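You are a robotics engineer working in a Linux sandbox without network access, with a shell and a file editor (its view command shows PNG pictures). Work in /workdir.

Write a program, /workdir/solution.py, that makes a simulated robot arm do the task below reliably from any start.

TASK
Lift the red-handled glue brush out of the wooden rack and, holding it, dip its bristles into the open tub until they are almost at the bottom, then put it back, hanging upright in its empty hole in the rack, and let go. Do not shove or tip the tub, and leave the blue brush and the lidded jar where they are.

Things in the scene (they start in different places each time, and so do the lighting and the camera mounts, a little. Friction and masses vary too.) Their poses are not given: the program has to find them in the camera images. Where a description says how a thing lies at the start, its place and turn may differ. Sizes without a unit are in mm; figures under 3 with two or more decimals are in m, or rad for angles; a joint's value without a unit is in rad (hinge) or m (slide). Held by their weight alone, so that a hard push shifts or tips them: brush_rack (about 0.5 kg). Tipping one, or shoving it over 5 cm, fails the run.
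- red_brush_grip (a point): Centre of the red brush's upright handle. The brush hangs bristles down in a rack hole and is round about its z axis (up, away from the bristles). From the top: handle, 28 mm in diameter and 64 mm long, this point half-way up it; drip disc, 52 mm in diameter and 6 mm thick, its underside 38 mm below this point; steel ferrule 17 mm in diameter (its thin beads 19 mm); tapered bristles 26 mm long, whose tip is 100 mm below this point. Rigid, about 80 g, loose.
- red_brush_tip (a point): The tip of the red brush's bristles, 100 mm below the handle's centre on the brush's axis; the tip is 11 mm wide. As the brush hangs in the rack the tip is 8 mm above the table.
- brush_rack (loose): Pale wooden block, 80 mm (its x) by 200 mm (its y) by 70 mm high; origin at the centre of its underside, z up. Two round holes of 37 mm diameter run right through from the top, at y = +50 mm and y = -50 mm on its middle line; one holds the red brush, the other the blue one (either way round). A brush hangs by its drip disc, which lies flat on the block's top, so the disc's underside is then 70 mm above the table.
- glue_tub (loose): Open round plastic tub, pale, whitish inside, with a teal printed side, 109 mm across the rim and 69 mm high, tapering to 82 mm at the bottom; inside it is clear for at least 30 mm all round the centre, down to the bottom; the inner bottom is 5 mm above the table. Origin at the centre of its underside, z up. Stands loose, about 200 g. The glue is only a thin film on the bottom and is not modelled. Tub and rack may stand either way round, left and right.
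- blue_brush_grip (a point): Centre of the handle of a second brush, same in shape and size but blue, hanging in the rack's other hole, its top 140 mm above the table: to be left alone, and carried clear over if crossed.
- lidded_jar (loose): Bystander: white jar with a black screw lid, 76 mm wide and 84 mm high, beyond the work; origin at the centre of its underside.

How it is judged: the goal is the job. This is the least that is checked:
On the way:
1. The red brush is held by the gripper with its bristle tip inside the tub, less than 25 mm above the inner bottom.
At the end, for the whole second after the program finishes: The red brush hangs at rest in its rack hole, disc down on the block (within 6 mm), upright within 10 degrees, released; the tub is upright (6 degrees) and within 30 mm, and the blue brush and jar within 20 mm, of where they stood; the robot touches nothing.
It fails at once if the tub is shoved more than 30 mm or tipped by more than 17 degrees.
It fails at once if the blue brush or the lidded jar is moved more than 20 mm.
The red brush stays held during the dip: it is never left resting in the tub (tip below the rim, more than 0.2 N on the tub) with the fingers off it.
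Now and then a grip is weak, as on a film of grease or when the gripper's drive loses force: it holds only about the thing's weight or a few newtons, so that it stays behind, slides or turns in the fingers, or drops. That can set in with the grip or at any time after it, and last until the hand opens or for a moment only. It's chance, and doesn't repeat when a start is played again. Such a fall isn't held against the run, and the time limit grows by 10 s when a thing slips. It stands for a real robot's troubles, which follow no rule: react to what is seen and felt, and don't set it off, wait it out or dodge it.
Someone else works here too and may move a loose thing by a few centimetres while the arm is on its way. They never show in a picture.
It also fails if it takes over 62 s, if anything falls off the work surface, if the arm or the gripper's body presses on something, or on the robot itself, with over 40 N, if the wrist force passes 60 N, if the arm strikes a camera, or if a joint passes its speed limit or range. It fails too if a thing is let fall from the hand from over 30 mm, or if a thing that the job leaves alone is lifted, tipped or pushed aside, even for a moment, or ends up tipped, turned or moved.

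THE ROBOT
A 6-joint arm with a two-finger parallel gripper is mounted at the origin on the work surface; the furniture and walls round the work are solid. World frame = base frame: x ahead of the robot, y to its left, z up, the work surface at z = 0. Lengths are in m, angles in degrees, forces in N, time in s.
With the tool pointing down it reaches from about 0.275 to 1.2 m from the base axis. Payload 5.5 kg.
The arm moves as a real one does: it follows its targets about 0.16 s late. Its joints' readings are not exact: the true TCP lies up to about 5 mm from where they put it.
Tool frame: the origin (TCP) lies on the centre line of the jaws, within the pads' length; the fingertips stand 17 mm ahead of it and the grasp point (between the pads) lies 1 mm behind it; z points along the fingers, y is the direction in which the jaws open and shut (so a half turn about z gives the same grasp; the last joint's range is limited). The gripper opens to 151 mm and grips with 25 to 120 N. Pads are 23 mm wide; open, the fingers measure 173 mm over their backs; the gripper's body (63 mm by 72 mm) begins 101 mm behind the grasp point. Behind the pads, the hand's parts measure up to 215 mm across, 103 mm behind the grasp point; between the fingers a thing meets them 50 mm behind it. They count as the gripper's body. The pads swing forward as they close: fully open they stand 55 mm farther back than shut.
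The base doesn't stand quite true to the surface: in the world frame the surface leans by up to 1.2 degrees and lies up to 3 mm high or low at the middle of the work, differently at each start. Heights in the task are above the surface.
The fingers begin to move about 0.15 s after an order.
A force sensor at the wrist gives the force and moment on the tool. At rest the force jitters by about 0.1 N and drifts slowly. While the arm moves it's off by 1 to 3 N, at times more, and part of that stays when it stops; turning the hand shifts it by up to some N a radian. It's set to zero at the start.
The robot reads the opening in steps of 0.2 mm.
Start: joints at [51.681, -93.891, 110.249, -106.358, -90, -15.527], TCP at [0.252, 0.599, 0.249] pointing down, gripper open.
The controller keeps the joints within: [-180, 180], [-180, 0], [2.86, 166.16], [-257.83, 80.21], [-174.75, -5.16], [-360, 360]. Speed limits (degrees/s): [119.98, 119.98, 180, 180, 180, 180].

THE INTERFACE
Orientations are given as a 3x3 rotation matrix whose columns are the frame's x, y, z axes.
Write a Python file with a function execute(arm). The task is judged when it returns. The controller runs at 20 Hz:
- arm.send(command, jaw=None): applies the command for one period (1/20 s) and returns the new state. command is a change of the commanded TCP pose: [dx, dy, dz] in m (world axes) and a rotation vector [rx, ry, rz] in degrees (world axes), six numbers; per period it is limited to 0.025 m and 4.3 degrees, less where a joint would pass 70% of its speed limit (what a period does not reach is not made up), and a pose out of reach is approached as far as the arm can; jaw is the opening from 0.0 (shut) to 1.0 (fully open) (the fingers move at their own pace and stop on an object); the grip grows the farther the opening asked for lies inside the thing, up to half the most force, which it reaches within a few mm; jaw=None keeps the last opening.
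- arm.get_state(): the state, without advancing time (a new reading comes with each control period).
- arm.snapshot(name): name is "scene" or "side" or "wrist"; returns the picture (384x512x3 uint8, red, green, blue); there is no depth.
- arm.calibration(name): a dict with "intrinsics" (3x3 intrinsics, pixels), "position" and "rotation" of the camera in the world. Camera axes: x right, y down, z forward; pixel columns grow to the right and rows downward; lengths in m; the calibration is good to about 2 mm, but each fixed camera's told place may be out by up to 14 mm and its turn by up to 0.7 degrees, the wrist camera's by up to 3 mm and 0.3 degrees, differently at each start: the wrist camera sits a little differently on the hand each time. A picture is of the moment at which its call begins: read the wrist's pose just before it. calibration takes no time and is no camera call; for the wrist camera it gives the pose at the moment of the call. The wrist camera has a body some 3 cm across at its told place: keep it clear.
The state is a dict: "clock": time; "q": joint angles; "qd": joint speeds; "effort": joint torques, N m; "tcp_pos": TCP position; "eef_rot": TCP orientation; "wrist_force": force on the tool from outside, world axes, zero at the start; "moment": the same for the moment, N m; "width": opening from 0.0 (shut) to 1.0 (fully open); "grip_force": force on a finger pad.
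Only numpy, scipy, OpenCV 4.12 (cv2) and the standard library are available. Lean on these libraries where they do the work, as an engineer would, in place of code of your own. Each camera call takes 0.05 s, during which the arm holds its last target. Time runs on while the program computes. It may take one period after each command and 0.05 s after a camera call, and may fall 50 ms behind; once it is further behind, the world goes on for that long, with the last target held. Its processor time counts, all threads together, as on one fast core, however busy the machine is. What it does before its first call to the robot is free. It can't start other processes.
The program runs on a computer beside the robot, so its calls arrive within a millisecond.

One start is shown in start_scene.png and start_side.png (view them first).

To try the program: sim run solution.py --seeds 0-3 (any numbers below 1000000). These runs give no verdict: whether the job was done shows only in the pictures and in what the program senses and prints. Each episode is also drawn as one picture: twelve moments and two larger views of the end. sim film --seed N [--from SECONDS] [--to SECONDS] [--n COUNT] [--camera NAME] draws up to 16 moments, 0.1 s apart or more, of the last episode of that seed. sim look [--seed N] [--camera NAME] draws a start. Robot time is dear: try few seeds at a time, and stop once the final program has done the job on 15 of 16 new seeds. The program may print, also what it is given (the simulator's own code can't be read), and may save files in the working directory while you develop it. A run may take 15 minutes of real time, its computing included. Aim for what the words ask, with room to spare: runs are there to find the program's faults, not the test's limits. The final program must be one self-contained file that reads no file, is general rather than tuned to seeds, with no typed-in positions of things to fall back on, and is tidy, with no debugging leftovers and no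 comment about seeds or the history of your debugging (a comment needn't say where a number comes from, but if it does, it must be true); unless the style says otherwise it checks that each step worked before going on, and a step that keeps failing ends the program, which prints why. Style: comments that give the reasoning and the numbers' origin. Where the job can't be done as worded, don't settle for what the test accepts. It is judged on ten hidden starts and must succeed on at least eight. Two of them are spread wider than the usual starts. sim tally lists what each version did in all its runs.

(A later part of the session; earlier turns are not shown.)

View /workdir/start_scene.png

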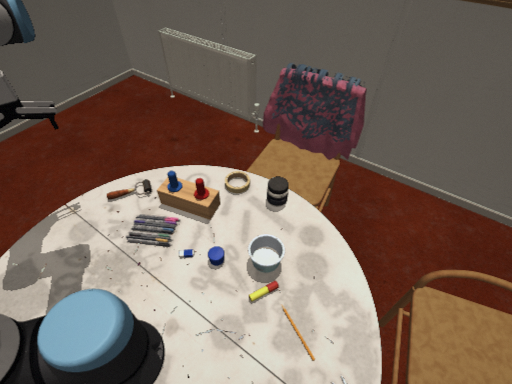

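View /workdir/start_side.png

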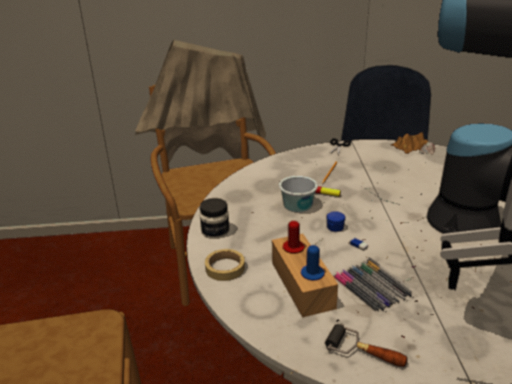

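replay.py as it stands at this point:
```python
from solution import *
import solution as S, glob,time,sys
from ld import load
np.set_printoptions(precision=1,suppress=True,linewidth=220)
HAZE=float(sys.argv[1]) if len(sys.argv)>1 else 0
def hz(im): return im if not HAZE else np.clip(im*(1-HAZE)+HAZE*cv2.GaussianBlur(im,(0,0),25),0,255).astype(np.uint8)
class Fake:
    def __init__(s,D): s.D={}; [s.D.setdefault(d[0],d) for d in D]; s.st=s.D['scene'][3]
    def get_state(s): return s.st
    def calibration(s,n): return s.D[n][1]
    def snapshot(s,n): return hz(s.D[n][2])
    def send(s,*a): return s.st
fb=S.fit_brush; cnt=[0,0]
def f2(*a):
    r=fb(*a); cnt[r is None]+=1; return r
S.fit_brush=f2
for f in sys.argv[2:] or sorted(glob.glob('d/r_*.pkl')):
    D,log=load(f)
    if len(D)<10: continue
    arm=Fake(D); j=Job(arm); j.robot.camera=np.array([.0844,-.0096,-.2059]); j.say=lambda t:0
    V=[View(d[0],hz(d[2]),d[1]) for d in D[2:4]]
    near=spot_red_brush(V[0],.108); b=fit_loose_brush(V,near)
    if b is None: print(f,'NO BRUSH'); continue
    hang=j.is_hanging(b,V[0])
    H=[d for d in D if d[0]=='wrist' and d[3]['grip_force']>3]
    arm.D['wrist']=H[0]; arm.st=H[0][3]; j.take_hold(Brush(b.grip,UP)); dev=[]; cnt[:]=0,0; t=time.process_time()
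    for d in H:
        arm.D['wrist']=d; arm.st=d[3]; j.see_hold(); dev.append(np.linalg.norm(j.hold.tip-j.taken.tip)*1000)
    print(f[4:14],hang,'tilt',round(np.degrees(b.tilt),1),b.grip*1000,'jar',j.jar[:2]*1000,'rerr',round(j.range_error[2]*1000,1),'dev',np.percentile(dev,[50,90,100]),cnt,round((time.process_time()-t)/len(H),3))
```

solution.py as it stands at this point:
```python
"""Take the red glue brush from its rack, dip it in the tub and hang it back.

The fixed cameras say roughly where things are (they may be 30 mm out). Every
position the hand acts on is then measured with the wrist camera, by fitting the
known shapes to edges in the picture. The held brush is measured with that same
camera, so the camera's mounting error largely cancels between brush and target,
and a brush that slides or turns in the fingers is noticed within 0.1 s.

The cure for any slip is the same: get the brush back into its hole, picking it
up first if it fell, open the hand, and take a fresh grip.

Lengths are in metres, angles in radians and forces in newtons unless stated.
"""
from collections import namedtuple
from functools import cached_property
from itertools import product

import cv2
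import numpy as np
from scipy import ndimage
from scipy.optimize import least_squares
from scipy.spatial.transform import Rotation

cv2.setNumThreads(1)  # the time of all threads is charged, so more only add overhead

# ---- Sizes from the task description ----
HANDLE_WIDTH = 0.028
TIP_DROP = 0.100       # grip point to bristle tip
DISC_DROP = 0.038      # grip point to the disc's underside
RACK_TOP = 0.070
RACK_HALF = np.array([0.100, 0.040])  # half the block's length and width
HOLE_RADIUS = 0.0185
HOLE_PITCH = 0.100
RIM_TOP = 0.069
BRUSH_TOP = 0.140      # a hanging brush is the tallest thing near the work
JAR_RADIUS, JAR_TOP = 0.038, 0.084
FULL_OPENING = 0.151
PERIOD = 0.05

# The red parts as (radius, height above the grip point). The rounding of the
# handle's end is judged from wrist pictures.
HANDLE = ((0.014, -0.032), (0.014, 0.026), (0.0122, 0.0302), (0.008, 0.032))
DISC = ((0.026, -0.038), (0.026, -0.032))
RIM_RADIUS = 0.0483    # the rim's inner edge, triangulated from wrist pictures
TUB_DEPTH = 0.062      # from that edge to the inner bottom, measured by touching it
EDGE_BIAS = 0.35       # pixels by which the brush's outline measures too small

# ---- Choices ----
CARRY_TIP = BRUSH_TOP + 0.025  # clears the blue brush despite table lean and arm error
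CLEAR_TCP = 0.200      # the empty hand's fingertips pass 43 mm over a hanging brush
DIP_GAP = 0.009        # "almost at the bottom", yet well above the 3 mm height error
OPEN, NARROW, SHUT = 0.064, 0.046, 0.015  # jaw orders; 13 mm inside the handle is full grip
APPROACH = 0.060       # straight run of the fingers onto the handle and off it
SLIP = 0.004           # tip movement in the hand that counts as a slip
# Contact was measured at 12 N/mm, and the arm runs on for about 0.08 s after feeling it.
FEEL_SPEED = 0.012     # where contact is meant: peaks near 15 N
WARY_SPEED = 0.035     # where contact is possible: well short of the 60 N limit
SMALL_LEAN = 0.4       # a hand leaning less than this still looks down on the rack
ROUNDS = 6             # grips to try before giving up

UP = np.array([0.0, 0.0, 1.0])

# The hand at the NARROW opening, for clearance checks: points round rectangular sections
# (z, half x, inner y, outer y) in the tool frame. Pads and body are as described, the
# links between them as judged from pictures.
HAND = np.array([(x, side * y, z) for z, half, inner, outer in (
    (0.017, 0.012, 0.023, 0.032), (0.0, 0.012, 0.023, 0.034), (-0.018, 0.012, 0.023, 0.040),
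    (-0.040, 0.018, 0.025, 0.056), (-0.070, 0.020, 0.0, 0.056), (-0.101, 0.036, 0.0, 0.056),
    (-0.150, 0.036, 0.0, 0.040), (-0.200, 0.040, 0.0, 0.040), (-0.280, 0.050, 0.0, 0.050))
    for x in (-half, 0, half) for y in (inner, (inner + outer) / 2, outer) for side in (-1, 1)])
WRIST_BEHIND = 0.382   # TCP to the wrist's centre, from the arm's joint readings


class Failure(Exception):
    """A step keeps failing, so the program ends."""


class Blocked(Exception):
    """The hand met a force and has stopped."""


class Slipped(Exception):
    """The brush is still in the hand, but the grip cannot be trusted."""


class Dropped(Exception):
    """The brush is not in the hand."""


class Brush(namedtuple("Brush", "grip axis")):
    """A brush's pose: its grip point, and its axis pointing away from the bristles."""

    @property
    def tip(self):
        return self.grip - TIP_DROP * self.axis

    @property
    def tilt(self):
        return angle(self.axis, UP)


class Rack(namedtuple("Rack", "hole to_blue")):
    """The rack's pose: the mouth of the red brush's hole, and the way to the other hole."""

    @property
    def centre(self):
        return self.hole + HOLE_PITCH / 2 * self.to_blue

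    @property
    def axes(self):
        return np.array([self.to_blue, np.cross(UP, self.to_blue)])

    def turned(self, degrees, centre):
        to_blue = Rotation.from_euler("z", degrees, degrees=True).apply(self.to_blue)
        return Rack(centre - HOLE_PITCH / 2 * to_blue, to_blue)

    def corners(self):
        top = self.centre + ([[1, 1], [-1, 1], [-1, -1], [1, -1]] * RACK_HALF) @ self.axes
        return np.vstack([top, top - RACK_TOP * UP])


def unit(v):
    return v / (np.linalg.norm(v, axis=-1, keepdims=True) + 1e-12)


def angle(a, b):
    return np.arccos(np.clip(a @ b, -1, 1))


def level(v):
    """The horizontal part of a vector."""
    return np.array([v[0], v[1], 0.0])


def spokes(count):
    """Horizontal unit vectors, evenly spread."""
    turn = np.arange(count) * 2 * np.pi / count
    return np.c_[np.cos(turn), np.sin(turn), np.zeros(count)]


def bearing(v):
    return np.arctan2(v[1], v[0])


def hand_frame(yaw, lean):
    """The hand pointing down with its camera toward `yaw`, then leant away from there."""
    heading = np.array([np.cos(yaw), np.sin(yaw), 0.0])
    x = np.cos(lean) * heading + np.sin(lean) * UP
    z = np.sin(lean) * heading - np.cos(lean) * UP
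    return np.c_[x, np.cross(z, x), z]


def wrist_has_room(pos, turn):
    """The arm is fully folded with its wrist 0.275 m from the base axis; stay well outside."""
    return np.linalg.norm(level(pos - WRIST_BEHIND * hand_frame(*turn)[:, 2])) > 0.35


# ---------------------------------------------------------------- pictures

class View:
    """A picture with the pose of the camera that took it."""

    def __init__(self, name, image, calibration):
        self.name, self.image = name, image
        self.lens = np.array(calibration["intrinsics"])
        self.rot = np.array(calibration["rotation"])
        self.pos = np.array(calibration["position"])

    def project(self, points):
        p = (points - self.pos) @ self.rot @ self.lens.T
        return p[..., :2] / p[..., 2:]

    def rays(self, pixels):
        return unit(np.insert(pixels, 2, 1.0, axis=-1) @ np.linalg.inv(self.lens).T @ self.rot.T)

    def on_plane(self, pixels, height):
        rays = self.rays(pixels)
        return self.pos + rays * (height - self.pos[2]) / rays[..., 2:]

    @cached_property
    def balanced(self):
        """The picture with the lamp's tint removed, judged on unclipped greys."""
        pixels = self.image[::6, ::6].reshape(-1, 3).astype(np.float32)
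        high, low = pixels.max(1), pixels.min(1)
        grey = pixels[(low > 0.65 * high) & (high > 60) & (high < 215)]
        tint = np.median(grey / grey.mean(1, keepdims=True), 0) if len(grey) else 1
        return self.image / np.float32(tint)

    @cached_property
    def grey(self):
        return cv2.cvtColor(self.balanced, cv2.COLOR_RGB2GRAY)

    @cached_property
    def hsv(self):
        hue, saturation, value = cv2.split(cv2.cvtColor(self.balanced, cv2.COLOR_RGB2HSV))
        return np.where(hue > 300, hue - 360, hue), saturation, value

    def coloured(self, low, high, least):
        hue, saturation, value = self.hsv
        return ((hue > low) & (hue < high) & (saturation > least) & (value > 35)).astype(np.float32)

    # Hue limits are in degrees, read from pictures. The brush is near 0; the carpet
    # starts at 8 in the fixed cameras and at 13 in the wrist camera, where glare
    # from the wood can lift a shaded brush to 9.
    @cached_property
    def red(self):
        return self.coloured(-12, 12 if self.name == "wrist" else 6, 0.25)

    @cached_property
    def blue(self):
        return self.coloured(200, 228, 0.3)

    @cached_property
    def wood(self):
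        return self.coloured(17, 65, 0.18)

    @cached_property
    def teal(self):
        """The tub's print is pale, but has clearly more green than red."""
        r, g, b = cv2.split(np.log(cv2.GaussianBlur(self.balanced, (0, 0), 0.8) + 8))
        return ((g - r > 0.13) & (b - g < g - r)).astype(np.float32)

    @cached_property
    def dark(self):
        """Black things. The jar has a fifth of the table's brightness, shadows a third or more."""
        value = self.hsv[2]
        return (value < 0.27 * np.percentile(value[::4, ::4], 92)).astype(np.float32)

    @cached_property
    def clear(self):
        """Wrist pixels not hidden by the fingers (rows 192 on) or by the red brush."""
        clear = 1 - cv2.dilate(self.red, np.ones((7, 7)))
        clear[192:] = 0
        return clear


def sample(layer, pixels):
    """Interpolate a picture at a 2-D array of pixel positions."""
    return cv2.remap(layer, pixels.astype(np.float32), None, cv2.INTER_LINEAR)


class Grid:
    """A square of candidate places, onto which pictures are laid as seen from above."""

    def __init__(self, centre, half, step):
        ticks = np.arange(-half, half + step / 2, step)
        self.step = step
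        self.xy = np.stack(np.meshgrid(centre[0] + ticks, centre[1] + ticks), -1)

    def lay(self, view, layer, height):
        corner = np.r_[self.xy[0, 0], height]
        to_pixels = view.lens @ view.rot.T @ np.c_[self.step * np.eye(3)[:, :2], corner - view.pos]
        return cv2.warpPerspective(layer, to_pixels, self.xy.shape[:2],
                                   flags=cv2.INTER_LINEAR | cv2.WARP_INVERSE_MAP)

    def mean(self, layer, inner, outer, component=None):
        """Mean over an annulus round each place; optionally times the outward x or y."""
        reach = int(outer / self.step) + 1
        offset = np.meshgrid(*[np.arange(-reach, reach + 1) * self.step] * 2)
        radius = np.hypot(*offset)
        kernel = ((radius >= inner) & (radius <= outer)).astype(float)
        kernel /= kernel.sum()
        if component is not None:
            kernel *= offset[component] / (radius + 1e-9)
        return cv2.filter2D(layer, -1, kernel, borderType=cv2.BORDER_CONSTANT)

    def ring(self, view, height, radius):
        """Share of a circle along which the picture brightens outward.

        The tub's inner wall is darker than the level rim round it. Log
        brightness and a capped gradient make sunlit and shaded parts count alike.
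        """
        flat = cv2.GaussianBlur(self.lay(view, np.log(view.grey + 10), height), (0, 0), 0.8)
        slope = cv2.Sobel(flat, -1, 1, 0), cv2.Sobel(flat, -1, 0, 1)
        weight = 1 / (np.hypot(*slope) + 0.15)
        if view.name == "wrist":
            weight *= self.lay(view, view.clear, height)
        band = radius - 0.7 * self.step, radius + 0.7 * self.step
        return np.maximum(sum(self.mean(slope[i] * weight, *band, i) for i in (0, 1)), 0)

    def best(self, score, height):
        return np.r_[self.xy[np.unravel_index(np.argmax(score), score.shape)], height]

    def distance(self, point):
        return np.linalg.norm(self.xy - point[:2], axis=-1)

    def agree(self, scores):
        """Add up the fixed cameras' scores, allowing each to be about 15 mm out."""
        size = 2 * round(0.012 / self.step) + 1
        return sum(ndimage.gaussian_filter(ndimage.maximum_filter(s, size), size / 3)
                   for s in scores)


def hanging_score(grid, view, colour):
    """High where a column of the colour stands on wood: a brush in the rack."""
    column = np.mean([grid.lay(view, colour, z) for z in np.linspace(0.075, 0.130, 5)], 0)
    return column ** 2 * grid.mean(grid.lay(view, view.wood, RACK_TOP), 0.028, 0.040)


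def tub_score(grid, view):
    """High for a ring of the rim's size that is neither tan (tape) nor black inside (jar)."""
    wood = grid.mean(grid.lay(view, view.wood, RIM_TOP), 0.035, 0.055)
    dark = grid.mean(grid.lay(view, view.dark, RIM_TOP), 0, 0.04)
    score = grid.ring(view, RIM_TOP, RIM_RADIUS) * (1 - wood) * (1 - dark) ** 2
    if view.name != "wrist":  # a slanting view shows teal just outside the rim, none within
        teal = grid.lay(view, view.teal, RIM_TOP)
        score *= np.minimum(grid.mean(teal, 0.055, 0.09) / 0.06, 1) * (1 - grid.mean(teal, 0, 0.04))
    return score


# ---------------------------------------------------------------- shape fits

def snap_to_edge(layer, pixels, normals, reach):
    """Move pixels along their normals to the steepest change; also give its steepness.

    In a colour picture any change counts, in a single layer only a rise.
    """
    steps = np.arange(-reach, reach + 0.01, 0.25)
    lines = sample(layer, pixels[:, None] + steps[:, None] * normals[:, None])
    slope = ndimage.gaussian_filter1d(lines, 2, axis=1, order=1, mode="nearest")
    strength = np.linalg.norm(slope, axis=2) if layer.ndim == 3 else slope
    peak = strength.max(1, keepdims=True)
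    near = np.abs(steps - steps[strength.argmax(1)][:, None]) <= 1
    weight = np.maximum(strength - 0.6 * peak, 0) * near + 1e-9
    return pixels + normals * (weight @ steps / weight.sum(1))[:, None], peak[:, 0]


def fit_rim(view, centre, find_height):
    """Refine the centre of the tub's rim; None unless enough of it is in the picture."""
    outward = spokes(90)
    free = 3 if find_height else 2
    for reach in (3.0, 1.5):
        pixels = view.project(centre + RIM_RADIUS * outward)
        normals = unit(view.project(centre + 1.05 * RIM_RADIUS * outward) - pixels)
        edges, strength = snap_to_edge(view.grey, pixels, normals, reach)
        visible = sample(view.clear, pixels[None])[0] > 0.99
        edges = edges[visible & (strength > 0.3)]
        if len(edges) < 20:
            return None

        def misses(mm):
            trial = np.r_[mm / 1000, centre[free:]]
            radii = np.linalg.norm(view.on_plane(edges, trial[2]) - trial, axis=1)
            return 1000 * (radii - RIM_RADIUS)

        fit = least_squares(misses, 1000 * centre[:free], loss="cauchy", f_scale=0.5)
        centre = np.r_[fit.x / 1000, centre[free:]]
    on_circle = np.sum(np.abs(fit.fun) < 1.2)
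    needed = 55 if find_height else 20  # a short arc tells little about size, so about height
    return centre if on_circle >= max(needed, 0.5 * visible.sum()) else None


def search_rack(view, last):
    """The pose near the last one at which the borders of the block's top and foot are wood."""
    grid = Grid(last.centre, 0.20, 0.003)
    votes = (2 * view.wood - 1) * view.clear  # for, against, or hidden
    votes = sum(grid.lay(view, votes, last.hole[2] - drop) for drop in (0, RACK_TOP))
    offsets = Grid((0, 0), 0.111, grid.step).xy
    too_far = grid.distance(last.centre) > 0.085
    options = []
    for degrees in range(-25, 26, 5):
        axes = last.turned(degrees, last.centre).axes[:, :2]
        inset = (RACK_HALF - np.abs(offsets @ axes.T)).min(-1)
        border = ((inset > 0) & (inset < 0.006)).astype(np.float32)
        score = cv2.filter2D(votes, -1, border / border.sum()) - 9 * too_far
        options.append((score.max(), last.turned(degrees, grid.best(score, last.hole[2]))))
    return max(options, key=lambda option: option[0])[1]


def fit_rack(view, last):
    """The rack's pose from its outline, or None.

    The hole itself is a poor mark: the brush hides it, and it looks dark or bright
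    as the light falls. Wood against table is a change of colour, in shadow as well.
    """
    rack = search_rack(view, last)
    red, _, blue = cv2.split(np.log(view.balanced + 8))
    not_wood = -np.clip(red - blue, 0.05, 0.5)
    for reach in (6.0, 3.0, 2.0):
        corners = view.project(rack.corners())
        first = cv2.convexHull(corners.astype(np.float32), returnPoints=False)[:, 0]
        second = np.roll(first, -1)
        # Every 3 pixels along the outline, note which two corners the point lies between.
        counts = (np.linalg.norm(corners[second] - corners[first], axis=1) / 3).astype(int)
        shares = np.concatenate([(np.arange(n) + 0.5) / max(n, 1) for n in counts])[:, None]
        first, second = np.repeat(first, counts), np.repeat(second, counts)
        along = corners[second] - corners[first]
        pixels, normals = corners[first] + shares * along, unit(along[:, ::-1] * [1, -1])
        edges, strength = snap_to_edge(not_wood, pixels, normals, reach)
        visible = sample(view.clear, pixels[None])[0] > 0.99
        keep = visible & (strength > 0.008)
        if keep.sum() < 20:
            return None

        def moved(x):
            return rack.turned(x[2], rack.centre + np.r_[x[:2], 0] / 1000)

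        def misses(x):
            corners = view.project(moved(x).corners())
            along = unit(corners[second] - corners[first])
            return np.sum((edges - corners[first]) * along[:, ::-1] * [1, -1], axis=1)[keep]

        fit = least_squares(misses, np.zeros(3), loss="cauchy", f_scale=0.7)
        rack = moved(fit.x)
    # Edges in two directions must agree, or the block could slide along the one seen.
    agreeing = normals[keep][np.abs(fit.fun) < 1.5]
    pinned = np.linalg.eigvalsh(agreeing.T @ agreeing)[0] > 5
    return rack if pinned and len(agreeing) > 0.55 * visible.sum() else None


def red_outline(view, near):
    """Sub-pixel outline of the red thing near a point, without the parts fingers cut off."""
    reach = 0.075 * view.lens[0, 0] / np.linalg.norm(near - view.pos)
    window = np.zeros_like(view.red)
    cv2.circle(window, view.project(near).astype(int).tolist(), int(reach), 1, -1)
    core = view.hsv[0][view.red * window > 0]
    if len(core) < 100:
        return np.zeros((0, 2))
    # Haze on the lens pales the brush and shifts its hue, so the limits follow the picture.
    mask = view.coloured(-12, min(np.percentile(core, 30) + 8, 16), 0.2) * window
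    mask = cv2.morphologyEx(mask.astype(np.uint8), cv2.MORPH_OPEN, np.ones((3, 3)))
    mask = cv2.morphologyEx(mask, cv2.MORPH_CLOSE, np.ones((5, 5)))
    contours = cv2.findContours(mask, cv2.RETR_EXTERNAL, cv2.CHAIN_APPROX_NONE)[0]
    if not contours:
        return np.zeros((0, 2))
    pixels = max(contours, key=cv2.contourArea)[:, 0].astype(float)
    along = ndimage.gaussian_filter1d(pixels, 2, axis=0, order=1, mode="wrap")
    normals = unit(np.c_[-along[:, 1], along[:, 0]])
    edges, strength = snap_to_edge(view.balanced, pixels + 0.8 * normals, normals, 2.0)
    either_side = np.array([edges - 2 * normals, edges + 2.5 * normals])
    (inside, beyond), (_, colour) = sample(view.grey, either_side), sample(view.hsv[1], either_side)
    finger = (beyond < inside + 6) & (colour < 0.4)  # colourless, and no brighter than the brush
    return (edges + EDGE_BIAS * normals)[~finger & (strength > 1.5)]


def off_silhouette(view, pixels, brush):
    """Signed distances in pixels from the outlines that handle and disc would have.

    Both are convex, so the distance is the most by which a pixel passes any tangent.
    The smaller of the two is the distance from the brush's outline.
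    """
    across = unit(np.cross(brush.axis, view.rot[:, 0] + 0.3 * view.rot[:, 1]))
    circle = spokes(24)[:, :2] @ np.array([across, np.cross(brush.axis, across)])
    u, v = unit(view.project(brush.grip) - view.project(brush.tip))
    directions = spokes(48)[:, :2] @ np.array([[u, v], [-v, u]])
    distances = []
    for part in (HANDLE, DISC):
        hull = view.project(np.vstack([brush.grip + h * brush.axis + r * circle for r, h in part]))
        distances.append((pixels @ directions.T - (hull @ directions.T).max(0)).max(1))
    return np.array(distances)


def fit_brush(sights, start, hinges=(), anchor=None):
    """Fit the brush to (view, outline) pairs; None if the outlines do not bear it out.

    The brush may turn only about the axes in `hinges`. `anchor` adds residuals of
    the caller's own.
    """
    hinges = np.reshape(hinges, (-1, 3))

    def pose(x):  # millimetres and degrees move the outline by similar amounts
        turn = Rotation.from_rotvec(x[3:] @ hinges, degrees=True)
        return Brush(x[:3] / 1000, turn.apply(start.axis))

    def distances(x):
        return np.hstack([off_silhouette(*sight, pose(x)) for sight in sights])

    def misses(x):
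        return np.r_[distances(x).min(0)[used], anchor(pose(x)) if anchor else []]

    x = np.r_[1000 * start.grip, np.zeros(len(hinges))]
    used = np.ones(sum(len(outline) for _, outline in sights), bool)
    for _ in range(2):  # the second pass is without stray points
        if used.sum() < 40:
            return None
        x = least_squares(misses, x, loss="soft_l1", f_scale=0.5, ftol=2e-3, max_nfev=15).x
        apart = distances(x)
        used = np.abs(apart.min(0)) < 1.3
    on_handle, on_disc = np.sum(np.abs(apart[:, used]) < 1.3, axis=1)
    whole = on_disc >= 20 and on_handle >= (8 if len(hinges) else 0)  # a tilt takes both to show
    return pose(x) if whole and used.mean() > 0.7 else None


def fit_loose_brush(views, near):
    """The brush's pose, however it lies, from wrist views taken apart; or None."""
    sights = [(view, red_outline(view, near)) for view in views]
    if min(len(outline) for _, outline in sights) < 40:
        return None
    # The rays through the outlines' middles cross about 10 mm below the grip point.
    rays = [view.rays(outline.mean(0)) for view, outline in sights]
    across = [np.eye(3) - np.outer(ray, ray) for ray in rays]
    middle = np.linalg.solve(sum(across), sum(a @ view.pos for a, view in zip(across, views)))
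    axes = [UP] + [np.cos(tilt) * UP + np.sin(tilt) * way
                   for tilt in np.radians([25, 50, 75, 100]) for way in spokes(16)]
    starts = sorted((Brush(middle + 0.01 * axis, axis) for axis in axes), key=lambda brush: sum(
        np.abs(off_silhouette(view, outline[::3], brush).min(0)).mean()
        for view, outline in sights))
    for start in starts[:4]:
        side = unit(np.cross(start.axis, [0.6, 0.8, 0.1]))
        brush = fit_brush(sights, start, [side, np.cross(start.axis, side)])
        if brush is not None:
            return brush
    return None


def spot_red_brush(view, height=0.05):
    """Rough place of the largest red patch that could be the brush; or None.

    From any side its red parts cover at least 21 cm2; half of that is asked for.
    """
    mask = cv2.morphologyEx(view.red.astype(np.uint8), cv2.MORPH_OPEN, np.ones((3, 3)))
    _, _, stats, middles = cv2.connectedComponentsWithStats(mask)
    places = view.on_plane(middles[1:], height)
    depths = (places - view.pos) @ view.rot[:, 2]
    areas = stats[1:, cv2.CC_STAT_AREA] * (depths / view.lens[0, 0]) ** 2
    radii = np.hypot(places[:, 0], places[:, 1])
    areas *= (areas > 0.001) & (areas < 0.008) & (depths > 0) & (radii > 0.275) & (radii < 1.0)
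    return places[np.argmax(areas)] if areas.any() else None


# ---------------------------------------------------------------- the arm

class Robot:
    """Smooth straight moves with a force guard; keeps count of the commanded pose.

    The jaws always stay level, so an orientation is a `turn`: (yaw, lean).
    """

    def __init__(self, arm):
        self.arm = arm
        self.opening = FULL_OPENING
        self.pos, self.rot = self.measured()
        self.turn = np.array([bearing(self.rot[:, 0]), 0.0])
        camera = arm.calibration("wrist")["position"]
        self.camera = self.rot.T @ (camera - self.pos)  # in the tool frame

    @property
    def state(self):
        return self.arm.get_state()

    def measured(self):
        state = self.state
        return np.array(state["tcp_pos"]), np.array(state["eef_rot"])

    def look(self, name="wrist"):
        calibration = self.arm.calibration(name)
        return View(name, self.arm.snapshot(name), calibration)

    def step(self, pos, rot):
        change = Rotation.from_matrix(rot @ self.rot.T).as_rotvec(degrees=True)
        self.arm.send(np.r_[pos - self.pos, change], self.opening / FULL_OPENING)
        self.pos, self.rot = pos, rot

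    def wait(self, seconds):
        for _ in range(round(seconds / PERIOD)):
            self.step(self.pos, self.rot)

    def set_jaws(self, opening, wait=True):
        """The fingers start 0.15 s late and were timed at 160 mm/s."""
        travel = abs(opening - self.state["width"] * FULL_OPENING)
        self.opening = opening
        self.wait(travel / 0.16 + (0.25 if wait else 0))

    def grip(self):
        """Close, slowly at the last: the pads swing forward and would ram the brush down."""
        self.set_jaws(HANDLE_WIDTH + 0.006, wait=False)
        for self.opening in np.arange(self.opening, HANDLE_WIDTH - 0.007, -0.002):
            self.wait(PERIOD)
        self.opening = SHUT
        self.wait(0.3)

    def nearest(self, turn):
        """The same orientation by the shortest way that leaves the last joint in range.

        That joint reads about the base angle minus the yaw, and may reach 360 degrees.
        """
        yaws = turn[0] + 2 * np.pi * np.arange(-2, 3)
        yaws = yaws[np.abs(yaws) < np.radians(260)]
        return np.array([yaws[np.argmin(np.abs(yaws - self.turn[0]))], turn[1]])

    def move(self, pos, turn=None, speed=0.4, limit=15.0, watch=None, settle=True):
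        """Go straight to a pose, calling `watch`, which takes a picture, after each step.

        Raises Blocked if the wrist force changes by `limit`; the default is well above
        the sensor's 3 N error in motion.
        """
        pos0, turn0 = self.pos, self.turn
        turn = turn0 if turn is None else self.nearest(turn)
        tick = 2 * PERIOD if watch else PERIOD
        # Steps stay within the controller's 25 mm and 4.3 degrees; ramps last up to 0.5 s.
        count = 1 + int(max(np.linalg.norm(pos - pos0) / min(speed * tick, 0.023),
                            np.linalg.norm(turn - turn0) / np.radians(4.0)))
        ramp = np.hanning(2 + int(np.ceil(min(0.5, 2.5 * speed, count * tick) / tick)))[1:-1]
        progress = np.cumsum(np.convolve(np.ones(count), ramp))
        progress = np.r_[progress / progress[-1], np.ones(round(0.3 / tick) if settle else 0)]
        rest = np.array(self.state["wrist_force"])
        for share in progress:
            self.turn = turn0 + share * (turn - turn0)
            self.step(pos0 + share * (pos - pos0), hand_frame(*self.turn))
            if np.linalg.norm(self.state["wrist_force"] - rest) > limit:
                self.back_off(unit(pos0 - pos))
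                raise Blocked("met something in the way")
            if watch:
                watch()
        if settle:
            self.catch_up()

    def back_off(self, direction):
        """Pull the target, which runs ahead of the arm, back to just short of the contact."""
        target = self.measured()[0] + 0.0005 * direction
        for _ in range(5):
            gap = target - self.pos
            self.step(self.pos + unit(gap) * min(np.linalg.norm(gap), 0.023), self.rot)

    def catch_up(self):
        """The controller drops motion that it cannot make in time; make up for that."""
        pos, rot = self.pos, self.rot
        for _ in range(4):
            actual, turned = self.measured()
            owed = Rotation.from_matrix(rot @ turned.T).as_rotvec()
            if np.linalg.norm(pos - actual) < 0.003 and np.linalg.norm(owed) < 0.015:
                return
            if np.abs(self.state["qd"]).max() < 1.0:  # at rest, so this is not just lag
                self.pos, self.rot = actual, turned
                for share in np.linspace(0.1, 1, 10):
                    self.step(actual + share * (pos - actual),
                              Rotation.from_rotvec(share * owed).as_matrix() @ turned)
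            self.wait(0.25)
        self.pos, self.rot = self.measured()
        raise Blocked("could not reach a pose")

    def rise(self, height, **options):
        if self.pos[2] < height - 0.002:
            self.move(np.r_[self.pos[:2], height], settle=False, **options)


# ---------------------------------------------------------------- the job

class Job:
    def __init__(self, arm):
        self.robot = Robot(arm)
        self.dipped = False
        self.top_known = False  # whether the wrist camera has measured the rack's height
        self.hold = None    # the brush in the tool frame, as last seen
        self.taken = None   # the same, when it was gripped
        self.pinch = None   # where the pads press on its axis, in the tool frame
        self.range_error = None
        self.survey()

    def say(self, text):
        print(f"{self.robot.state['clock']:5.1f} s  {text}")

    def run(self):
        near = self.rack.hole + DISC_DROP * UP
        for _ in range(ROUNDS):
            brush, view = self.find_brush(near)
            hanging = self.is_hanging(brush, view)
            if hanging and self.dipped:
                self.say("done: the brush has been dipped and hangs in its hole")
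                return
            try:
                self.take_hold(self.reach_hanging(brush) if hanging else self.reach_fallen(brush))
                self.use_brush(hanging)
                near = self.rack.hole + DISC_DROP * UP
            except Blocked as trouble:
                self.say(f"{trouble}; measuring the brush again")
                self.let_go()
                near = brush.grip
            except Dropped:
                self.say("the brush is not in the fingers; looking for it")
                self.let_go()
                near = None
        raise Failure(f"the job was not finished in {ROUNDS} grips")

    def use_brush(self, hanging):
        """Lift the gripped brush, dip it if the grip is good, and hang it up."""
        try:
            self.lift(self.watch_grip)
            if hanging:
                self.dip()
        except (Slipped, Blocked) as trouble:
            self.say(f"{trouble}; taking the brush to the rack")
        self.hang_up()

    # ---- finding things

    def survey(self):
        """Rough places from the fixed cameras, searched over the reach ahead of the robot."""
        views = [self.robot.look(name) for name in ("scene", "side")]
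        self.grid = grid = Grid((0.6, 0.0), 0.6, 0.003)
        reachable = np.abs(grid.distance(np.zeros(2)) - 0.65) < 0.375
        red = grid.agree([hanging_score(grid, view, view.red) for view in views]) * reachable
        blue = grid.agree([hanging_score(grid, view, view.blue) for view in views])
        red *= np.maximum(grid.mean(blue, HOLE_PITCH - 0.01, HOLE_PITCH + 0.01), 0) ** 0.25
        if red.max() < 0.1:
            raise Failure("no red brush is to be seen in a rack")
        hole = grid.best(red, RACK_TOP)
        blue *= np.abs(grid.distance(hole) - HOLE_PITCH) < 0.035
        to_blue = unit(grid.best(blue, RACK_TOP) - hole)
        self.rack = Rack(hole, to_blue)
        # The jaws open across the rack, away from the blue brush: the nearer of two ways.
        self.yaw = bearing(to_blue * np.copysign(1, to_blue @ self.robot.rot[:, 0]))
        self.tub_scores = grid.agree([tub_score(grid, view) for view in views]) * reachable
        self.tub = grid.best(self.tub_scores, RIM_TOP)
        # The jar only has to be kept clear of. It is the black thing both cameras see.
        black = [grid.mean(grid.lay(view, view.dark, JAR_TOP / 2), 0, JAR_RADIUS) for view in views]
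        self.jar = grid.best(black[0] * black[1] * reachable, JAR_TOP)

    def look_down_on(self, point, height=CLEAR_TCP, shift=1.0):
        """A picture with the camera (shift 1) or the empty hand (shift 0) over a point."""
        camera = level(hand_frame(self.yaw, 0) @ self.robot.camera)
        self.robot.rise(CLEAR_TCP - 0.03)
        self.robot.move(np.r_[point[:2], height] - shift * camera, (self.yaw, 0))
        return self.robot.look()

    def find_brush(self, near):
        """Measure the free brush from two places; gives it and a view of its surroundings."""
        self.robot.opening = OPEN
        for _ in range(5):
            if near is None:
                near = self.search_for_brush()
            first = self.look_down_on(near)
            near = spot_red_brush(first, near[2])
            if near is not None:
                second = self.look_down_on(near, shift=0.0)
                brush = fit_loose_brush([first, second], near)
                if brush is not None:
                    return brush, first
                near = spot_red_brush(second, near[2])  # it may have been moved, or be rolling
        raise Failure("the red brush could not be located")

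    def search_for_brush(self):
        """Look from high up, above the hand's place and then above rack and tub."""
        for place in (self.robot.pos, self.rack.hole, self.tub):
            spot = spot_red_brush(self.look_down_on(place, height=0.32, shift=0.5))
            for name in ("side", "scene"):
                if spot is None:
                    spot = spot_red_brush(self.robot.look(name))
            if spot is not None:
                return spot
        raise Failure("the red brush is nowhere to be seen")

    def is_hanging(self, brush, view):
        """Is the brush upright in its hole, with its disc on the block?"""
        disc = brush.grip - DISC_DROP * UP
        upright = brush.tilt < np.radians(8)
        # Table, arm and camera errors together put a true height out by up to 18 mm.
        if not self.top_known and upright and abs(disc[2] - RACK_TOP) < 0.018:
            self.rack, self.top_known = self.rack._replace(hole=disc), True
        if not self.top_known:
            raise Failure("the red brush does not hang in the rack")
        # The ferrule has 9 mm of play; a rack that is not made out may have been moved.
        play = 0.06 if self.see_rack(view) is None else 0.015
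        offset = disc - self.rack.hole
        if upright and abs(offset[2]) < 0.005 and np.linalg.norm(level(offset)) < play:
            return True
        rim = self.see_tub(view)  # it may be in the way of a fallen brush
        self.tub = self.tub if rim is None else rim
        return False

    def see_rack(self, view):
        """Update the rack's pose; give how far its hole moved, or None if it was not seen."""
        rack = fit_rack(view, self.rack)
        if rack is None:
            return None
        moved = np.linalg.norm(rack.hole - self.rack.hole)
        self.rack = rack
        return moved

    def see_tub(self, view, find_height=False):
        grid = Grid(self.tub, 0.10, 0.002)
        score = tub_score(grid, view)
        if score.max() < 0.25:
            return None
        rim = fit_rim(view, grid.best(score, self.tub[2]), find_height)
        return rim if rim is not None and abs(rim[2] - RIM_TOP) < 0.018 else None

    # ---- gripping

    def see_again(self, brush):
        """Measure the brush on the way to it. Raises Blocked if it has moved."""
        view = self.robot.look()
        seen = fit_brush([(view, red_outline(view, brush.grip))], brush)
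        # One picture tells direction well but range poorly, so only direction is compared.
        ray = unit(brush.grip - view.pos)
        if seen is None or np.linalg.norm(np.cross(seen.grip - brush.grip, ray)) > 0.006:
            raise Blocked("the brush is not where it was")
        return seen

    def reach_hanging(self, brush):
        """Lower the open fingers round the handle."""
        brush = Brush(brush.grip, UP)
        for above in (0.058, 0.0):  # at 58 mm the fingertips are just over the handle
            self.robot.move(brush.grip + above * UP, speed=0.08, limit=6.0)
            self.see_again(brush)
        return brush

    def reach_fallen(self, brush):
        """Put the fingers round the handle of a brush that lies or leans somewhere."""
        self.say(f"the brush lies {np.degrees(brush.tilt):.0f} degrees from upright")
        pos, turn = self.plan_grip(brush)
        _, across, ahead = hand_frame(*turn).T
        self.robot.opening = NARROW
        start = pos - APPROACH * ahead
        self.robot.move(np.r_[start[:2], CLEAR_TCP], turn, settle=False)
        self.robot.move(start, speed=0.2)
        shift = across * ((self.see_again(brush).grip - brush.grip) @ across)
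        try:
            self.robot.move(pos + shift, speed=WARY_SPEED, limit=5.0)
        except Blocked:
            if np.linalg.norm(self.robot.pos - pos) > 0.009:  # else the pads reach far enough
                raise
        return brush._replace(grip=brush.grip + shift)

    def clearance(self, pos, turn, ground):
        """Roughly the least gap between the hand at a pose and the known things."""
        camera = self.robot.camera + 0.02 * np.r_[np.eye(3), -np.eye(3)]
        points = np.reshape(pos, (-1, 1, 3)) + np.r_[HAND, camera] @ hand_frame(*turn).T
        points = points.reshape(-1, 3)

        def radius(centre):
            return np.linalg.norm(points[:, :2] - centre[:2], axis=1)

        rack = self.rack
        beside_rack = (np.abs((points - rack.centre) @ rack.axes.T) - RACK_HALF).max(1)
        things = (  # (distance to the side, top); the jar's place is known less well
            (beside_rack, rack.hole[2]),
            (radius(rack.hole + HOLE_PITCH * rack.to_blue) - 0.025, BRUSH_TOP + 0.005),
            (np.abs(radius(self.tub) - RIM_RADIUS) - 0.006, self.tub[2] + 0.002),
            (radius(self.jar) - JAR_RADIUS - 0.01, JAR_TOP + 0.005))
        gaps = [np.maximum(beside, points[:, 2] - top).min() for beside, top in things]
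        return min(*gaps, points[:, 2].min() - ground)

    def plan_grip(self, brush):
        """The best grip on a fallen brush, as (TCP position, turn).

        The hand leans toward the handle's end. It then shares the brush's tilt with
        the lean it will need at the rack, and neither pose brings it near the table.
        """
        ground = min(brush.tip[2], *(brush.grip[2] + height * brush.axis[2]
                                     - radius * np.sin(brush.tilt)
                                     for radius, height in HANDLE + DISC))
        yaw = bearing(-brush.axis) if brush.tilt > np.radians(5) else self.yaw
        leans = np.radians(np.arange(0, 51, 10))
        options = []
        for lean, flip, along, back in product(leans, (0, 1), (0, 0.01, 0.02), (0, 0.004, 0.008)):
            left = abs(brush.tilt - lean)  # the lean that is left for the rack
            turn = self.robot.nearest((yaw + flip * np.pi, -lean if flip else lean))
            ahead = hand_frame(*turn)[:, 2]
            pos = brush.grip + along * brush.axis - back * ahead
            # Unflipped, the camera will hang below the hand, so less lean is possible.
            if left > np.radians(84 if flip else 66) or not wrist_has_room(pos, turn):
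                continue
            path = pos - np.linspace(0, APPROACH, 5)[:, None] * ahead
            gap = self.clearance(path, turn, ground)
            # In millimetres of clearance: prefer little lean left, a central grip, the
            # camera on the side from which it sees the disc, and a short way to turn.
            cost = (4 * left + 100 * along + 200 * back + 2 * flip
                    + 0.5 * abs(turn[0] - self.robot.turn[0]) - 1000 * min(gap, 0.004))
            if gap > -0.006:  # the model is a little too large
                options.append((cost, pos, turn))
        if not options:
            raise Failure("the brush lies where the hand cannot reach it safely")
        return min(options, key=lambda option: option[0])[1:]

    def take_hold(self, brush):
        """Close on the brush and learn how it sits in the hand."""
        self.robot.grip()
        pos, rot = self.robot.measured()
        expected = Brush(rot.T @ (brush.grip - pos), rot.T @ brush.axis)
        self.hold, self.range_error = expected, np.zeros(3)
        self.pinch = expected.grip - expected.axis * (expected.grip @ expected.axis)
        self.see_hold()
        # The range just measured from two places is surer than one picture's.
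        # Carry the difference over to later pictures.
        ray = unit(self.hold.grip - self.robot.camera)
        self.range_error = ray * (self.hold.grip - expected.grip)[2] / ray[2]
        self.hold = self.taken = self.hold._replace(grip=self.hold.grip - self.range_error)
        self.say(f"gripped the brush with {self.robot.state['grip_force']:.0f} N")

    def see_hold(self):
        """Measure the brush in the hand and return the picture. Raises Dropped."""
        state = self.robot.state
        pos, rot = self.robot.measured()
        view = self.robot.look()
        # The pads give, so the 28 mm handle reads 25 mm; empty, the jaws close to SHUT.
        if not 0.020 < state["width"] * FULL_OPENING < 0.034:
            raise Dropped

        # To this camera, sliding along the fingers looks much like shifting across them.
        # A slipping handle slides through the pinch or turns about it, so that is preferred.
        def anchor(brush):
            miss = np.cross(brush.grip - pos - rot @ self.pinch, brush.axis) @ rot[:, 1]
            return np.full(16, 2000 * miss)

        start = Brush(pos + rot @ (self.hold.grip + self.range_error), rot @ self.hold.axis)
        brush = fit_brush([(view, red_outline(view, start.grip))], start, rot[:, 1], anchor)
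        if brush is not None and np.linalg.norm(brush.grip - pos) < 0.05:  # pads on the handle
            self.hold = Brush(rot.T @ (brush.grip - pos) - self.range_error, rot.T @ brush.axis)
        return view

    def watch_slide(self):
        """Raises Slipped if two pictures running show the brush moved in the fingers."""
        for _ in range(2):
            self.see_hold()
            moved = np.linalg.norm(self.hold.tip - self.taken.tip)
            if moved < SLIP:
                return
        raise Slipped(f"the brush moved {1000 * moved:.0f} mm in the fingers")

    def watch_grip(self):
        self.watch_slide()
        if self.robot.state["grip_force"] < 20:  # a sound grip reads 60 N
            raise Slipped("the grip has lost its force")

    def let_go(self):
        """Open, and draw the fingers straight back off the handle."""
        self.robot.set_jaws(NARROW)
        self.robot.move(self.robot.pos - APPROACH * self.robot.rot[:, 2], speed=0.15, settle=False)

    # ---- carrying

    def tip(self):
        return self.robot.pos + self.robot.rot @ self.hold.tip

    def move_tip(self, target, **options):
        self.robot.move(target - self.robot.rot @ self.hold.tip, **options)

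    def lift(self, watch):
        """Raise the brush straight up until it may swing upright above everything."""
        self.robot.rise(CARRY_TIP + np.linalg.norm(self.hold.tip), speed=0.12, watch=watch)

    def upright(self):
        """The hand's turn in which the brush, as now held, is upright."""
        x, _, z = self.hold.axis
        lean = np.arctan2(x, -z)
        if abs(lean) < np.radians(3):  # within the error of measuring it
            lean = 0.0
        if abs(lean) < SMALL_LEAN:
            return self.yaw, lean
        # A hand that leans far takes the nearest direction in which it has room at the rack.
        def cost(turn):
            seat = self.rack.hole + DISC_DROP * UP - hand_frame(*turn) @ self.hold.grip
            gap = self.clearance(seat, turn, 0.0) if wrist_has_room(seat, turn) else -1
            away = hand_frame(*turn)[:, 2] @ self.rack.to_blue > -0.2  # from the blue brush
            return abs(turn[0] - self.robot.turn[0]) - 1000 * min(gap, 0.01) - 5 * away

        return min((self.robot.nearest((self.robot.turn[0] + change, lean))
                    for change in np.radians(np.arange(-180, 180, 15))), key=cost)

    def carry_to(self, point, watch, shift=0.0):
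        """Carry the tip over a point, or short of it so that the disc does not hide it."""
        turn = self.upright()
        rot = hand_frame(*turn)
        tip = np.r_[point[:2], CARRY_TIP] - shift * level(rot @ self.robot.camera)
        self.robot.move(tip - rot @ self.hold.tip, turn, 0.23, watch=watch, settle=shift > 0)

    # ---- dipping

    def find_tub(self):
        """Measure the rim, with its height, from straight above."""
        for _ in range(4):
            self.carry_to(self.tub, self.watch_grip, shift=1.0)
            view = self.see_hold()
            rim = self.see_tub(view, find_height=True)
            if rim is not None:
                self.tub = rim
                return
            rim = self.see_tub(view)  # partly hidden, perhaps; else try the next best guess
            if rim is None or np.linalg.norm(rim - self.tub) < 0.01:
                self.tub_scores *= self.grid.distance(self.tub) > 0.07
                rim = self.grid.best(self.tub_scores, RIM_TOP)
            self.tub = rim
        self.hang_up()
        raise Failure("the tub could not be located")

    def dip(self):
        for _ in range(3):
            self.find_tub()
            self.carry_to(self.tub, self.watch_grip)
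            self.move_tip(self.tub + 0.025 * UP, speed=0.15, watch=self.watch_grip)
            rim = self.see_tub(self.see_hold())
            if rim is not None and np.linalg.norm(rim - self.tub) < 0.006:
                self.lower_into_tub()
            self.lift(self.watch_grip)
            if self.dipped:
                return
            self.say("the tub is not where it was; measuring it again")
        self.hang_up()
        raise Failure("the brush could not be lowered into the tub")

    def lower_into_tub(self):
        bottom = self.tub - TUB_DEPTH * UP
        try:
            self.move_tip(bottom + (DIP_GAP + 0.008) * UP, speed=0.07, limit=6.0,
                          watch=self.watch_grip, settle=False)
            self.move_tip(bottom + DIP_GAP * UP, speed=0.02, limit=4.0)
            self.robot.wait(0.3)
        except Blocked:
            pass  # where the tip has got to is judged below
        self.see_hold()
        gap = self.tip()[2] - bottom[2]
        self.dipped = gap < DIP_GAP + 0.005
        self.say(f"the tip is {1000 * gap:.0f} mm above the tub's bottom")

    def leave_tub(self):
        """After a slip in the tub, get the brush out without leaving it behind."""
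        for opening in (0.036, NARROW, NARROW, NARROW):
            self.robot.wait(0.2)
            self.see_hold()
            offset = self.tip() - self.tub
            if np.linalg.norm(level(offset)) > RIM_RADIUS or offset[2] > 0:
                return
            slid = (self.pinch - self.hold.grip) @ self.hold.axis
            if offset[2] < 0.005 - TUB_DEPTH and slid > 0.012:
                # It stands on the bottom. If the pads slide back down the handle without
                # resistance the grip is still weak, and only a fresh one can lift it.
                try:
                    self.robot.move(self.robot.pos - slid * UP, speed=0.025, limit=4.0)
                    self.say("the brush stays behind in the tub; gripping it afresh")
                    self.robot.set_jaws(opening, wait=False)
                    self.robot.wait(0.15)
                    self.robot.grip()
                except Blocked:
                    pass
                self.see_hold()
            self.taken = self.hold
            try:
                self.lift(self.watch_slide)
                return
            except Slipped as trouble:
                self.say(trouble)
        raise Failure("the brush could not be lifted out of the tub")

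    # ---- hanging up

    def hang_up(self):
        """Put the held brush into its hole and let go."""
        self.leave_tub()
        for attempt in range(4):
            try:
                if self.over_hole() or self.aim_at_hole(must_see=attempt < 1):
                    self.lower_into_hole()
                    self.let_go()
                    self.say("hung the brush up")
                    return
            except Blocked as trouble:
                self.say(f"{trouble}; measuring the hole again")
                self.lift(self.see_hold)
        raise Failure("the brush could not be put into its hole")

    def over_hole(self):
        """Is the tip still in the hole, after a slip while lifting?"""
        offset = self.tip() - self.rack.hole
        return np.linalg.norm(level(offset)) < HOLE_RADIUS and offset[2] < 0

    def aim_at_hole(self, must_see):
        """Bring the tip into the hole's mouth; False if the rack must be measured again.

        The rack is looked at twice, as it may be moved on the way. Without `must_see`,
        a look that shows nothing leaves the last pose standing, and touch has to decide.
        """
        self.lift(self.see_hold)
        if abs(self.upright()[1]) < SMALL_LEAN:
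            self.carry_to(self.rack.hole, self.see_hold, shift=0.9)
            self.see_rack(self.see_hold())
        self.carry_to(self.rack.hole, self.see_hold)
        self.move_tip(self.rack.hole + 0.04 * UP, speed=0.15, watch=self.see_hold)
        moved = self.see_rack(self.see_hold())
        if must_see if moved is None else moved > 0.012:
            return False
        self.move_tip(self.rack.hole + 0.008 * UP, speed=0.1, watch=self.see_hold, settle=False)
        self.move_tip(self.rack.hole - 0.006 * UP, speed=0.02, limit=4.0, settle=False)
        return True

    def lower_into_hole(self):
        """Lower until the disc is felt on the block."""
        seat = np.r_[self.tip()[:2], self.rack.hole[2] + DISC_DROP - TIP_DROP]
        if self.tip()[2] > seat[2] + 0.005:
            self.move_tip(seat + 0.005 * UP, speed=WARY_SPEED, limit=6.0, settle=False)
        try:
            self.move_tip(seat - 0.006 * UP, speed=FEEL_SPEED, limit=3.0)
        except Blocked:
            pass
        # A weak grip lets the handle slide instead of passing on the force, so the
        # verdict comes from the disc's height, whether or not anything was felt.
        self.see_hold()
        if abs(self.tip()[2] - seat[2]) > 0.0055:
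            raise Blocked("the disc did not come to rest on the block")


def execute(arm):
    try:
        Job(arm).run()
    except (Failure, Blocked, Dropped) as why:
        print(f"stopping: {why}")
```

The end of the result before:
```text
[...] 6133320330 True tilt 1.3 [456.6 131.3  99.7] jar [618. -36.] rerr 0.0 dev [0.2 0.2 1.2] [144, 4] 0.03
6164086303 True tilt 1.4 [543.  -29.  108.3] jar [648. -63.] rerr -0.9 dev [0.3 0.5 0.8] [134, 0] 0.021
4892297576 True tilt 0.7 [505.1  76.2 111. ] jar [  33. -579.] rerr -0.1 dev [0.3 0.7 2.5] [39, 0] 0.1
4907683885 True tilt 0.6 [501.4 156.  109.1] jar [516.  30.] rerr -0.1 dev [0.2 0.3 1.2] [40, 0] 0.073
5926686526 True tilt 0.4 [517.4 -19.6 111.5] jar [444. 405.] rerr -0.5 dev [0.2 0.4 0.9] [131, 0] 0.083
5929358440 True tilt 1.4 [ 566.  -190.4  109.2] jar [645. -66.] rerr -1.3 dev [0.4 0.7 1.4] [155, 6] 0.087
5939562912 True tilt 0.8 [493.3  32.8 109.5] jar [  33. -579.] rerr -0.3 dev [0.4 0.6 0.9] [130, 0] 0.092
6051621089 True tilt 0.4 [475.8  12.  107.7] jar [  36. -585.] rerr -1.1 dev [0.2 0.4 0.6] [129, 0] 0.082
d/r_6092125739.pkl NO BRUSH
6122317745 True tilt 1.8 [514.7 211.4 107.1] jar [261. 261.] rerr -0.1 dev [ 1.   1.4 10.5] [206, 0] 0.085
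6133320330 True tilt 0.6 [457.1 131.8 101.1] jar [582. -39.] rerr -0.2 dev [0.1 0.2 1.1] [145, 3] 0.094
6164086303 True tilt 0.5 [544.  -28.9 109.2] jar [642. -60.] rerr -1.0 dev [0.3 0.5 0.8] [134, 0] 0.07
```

```bash
cd /workdir; python3 - <<'E'
exec(open('ed.py').read())
rep('''        hue, saturation, value = cv2.split(cv2.cvtColor(self.balanced, cv2.COLOR_RGB2HSV))
''','''        """Colours, less a typical share of the haze that bright things spread on the lens."""
        haze = cv2.blur(self.balanced, (71, 71))
        picture = np.maximum(self.balanced - 0.1 * haze, 1) / 0.9
        hue, saturation, value = cv2.split(cv2.cvtColor(picture, cv2.COLOR_RGB2HSV))
''')
rep("(value > 35)","(value > 28)")
rep("self.coloured(-12, 12 if","self.coloured(-15, 12 if")
rep("view.coloured(-12, min(np.percentile(core, 30) + 8, 16), 0.2)","view.coloured(-15, np.clip(np.percentile(core, 30) + 8, 8, 16), 0.25)")
rep("(colour < 0.4)","(colour < 0.5)")
rep('''        black = [grid.mean(grid.lay(view, view.dark, JAR_TOP / 2), 0, JAR_RADIUS) for view in views]
''','''        black = [grid.mean(grid.lay(view, view.dark * (view.hsv[1] < 0.5), JAR_TOP / 2),
                           0, JAR_RADIUS) for view in views]
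''')
rep("(value < 0.27 * np","(value < 0.25 * np")
save()
E
sed -i "s/'jar',j.jar\[:2\]\*1000,/'jar',j.jar[:2]*1000,'tub',j.tub[:2]*1000,/" replay.py
python3 replay.py & python3 replay.py 0.2 > o2; wait; echo; cat o2
```

```text
4892297576 True tilt 0.3 [505.2  76.3 111.3] jar [654. -75.] tub [ 525. -138.] rerr 0.0 dev [0.7 1.5 1.5] [31, 8] 0.03
4907683885 True tilt 0.6 [501.4 156.  109. ] jar [537.  33.] tub [594. -81.] rerr 0.0 dev [0.4 0.7 0.8] [7, 33] 0.034
5926686526 True tilt 0.3 [517.4 -19.5 111.5] jar [639.  -9.] tub [ 444. -138.] rerr 0.0 dev [1.7 1.8 2.1] [117, 14] 0.028
5929358440 True tilt 0.4 [ 565.6 -190.8  108.8] jar [663. -27.] tub [531. 273.] rerr -1.0 dev [0.5 0.8 1.1] [161, 0] 0.027
5939562912 True tilt 0.7 [493.4  32.6 109.1] jar [612. -57.] tub [513. 174.] rerr -0.3 dev [0.4 0.6 0.9] [124, 6] 0.039
6051621089 True tilt 0.9 [476.1  12.  107.7] jar [639. -30.] tub [ 471. -108.] rerr 0.0 dev [3.2 3.3 3.4] [112, 17] 0.037
6092125739 True tilt 0.8 [ 582.7 -211.9  110.4] jar [678. -21.] tub [450. 153.] rerr -0.7 dev [0.8 1.  1.6] [90, 0] 0.027
6122317745 True tilt 1.9 [514.7 211.4 106.9] jar [621. -36.] tub [ 450. -276.] rerr 0.0 dev [ 2.2  2.5 10.3] [93, 113] 0.027
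6133320330 True tilt 1.0 [456.8 131.3  99.7] jar [645. -24.] tub [ 423. -153.] rerr 0.1 dev [0.2 0.3 0.8] [124, 24] 0.032
6164086303 True tilt 0.5 [544.  -28.9 109.1] jar [654. -75.] tub [450.  93.] rerr -1.0 dev [0.3 0.5 0.7] [107, 27] 0.034

4892297576 True tilt 0.3 [505.3  76.4 111.4] jar [  36. -579.] tub [ 528. -132.] rerr -0.3 dev [0.3 0.7 2.7] [39, 0] 0.081
4907683885 True tilt 0.6 [501.4 156.  109. ] jar [513.  30.] tub [546.  45.] rerr -0.1 dev [0.2 0.4 1.3] [40, 0] 0.092
5926686526 True tilt 0.2 [517.3 -19.5 111.6] jar [633.  15.] tub [ 441. -138.] rerr -0.5 dev [0.2 0.4 0.7] [131, 0] 0.09
5929358440 True tilt 0.6 [ 565.5 -190.7  109. ] jar [645. -63.] tub [531. 273.] rerr -1.2 dev [0.5 0.7 1.3] [161, 0] 0.077
5939562912 True tilt 0.9 [493.3  32.6 109.1] jar [606. -33.] tub [513. 174.] rerr -0.3 dev [0.4 0.6 0.8] [130, 0] 0.063
6051621089 True tilt 0.5 [475.8  12.  107.7] jar [  39. -567.] tub [123. 246.] rerr -1.2 dev [0.3 0.4 0.6] [129, 0] 0.07
6092125739 True tilt 1.0 [ 582.4 -211.7  111.3] jar [657. -30.] tub [450. 153.] rerr -0.7 dev [0.6 0.8 1.1] [90, 0] 0.066
6122317745 True tilt 0.6 [515.5 211.8 107.1] jar [642. -30.] tub [ 450. -270.] rerr -0.4 dev [ 1.   1.4 10.5] [206, 0] 0.073
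6133320330 True tilt 1.5 [456.4 131.6 100.1] jar [207. 231.] tub [ 528. -144.] rerr -0.1 dev [0.2 0.3 0.7] [145, 3] 0.07
6164086303 True tilt 0.8 [543.9 -28.7 109.3] jar [645. -60.] tub [453.  96.] rerr -1.2 dev [0.3 0.5 0.8] [134, 0] 0.09
```

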